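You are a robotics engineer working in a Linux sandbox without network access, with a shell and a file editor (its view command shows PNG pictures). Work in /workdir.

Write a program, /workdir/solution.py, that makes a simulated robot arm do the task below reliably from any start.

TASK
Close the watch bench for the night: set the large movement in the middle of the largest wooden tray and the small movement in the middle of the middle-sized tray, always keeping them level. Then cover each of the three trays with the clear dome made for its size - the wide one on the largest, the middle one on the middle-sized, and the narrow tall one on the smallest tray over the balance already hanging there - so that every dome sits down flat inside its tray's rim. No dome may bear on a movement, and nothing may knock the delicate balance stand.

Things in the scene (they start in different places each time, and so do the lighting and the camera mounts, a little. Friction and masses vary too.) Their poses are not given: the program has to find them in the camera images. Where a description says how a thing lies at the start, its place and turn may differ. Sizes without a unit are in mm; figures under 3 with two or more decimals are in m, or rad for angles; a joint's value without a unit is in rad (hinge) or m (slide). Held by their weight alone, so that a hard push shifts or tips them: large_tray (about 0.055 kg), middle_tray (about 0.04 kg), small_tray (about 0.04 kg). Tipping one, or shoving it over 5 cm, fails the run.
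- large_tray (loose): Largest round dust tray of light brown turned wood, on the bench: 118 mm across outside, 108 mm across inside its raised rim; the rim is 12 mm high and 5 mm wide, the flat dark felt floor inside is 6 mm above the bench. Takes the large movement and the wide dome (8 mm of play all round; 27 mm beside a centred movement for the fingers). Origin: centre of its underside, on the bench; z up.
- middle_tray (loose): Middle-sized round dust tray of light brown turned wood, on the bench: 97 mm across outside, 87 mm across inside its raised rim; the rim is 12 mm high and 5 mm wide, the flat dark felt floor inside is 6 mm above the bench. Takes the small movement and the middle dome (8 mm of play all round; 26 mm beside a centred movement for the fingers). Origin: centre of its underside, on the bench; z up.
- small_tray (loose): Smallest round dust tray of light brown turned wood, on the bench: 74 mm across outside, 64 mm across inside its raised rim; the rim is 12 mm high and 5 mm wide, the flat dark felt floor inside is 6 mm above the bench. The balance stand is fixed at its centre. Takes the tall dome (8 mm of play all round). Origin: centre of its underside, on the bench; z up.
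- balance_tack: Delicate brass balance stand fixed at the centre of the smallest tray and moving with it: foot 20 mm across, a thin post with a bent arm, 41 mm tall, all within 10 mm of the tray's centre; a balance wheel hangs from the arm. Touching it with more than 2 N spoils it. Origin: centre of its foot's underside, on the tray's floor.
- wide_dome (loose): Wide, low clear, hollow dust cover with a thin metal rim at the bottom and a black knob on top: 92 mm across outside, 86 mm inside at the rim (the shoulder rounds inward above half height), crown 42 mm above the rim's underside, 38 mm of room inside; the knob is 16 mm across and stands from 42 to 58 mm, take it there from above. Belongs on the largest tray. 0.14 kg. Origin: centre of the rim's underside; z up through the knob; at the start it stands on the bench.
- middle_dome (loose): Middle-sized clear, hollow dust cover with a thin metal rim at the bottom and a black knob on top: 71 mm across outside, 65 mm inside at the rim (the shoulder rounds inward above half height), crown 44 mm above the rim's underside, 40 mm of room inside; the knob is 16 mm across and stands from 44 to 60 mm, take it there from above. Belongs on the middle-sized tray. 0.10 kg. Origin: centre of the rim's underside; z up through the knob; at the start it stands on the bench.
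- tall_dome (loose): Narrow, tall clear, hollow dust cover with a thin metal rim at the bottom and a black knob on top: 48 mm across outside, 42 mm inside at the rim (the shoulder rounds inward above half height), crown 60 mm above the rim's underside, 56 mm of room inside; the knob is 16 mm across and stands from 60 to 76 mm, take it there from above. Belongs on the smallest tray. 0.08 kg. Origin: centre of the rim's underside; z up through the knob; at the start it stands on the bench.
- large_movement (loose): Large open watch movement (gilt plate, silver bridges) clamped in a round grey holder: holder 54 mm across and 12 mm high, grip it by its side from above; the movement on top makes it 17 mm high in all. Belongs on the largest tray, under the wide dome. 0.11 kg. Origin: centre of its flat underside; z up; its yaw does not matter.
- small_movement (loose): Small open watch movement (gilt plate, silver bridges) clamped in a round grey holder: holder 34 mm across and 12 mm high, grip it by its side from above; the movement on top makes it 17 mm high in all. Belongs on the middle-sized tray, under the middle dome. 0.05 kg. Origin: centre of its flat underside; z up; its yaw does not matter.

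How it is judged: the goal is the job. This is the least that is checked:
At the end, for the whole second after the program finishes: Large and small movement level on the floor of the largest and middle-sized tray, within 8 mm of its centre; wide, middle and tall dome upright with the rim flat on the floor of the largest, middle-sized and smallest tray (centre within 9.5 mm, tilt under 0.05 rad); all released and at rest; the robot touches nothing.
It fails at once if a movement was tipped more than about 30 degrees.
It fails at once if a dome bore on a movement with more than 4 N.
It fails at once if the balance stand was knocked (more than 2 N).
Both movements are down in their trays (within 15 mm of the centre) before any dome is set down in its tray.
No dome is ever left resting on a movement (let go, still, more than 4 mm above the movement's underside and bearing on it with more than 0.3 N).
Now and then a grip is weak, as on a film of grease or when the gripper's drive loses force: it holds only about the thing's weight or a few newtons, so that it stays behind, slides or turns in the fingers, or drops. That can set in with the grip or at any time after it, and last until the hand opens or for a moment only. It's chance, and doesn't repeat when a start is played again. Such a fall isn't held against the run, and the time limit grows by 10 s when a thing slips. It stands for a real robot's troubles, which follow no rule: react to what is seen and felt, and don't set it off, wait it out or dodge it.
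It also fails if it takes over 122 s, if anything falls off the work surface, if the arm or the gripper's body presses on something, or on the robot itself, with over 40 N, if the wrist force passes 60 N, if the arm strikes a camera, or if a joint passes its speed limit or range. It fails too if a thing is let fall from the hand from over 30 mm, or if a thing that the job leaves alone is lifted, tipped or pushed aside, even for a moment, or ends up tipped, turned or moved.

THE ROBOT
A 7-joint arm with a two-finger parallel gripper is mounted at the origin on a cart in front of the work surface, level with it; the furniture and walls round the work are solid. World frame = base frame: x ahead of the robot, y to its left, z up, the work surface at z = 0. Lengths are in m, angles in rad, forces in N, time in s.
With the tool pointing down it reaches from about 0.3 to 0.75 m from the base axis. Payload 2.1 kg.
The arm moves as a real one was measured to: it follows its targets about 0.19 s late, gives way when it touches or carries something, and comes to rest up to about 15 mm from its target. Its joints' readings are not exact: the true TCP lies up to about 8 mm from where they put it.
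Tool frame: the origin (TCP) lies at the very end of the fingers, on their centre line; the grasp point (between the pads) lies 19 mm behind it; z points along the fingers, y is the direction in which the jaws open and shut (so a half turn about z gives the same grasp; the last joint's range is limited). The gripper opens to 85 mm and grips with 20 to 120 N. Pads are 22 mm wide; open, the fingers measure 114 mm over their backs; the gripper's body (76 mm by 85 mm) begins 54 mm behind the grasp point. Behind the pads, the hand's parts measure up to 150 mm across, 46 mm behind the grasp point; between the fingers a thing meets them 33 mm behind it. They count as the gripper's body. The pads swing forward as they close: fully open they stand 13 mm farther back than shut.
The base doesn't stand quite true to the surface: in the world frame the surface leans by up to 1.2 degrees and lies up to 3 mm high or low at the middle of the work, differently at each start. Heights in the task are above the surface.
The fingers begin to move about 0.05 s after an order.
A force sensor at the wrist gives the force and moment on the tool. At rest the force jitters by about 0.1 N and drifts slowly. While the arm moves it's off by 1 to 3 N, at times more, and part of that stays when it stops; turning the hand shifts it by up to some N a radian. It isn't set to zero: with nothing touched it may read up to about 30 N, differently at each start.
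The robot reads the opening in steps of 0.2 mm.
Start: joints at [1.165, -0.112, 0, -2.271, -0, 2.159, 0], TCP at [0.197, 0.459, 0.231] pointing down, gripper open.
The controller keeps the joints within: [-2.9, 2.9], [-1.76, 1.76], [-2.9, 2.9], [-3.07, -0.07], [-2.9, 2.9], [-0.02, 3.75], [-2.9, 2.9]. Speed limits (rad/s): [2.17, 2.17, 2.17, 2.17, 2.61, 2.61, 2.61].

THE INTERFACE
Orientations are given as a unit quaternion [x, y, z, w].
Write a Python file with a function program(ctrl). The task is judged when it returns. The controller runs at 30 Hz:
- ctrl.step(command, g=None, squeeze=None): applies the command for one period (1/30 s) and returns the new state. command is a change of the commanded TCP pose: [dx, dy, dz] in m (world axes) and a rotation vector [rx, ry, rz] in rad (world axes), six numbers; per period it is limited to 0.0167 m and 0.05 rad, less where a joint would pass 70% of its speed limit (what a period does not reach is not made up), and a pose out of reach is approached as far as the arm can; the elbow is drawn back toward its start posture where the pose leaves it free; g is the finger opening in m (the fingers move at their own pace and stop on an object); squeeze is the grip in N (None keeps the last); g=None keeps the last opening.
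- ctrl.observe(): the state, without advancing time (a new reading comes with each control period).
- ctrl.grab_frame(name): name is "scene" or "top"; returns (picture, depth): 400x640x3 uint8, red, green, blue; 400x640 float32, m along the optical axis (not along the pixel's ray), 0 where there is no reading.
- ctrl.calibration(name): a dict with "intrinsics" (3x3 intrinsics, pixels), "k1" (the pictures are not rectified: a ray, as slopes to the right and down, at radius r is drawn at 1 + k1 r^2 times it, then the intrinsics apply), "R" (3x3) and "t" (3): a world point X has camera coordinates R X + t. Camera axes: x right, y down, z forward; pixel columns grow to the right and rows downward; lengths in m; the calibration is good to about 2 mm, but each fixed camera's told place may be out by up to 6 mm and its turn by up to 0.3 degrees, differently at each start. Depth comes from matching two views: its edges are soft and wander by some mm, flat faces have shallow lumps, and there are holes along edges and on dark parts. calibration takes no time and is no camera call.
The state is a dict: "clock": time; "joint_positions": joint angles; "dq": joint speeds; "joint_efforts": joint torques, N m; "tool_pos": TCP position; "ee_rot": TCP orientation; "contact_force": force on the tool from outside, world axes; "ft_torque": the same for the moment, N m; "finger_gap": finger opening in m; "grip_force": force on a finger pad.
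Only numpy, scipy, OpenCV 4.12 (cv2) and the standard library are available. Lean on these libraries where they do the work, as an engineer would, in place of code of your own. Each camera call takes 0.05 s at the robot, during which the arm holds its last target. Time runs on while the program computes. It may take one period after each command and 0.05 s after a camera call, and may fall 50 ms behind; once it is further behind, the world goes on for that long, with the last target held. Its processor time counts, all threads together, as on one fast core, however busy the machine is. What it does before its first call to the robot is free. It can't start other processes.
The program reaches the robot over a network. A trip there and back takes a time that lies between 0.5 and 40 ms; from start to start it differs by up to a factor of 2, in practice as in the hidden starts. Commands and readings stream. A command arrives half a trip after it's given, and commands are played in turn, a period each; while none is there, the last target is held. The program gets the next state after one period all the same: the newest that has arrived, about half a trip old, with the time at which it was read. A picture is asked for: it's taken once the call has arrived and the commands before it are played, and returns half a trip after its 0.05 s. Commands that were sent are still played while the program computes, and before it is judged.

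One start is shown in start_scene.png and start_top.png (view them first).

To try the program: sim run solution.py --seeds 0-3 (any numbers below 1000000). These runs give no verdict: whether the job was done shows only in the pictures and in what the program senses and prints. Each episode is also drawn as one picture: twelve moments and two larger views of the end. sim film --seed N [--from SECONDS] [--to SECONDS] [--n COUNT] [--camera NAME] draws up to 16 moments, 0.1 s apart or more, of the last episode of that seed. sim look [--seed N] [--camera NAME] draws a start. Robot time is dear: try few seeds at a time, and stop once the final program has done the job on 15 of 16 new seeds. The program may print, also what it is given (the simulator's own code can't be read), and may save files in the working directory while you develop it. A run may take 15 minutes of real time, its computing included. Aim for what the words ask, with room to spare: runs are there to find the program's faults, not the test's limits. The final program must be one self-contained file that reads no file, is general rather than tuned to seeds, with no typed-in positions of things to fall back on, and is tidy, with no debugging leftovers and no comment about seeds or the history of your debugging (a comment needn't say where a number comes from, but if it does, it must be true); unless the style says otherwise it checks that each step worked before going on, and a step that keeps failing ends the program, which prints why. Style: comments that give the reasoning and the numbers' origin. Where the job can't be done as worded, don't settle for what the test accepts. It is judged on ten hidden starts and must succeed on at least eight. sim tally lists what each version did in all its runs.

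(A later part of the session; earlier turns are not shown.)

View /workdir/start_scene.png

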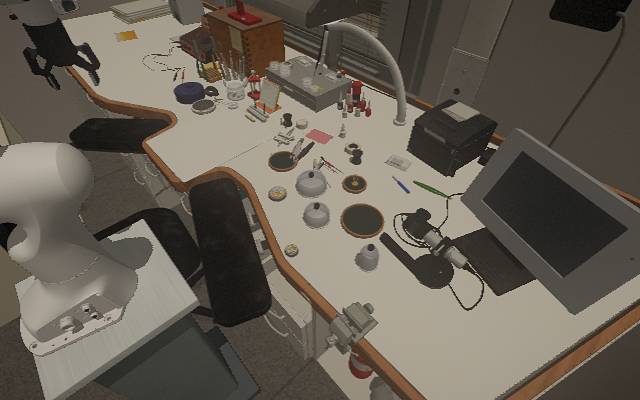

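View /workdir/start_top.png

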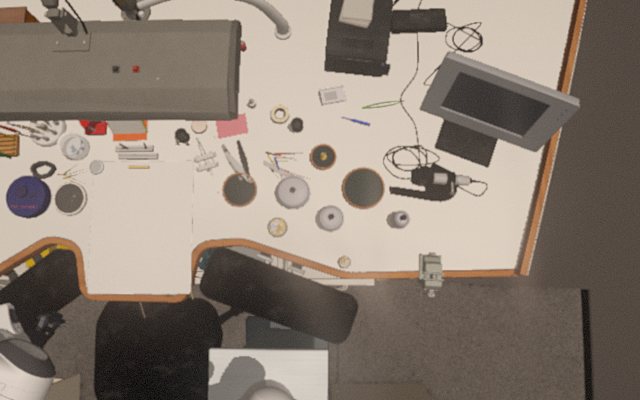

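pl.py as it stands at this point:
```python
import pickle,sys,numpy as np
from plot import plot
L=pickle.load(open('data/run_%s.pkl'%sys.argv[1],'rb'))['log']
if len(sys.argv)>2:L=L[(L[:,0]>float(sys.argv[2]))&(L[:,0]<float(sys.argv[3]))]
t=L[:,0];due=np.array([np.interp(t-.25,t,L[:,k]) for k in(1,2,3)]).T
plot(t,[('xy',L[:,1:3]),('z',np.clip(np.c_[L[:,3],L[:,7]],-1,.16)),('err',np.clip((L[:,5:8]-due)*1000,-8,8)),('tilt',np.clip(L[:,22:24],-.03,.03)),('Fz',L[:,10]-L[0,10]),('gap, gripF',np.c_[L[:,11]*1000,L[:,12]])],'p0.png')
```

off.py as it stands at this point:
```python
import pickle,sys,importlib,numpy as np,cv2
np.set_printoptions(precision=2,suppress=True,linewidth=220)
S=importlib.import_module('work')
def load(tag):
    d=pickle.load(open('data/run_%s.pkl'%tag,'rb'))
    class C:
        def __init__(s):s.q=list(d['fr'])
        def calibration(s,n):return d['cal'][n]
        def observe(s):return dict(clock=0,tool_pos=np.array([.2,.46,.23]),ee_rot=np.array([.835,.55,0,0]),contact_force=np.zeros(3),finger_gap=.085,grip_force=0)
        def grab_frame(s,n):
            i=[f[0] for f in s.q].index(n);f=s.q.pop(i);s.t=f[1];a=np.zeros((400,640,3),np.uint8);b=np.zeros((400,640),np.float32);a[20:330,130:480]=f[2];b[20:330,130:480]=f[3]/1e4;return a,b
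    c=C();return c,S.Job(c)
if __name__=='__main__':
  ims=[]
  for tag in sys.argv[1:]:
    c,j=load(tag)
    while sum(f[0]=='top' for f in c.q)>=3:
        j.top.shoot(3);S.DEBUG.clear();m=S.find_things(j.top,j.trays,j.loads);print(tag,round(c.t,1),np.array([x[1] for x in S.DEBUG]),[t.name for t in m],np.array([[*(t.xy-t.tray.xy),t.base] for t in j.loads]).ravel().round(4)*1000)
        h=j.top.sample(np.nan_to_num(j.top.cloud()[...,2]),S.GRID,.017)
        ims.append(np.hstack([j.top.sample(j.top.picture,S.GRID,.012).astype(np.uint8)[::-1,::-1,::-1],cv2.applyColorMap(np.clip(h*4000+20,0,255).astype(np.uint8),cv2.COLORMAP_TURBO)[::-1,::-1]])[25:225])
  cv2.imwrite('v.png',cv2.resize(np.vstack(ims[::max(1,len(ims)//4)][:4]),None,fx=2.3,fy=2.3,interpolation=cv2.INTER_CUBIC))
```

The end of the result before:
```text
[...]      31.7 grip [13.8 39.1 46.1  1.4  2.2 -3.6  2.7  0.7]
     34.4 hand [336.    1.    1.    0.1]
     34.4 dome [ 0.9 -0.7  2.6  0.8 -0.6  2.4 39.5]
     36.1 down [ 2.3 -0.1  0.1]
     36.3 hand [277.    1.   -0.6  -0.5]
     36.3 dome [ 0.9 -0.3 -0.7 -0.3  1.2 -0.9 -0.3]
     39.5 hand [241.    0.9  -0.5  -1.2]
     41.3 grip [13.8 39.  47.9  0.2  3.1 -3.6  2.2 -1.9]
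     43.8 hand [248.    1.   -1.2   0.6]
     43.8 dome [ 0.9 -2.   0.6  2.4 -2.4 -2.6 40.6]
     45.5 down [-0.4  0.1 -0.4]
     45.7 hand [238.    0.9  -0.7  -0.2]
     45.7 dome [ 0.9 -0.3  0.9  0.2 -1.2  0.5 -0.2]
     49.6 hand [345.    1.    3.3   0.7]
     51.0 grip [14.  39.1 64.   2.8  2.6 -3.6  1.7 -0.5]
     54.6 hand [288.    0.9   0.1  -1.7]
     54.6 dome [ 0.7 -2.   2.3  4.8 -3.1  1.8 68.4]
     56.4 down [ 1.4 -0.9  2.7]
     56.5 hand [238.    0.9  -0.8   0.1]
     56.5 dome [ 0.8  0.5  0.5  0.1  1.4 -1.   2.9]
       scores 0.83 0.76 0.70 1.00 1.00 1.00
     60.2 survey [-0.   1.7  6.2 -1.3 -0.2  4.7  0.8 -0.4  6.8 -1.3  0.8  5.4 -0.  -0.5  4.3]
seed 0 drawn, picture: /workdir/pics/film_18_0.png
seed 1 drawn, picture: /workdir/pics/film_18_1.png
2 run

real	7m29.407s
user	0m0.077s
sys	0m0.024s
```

```bash
cd /workdir; python3 pl.py 12787285 27 61; python3 off.py 12207941 12787285 | cut -c1-100
```

View /workdir/p0.png

View /workdir/v.png

View /workdir/pics/film_18_1.png

```text
12207941 30.6 [0.75 0.71 0.74 0.74 1.   1.   0.91 0.99] [] [  -0.8    2.     4.7   -2.2    0.1    6.
12207941 61.1 [0.66 0.72 0.53 0.98 0.99 1.  ] [] [-1.3  1.5  4.7 -2.6  0.4  6.2  1.3 -0.7  5.9 -0.5 
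12787285 27.9 [0.82 0.74 0.8  0.88 0.99 1.   0.99 0.96] [] [   0.5    1.3    6.2   -0.7   -0.1    4.
12787285 60.1 [0.83 0.76 0.7  1.   1.   1.  ] [] [-0.   1.7  6.2 -1.3 -0.2  4.7  0.8 -0.5  6.8 -1.3
```

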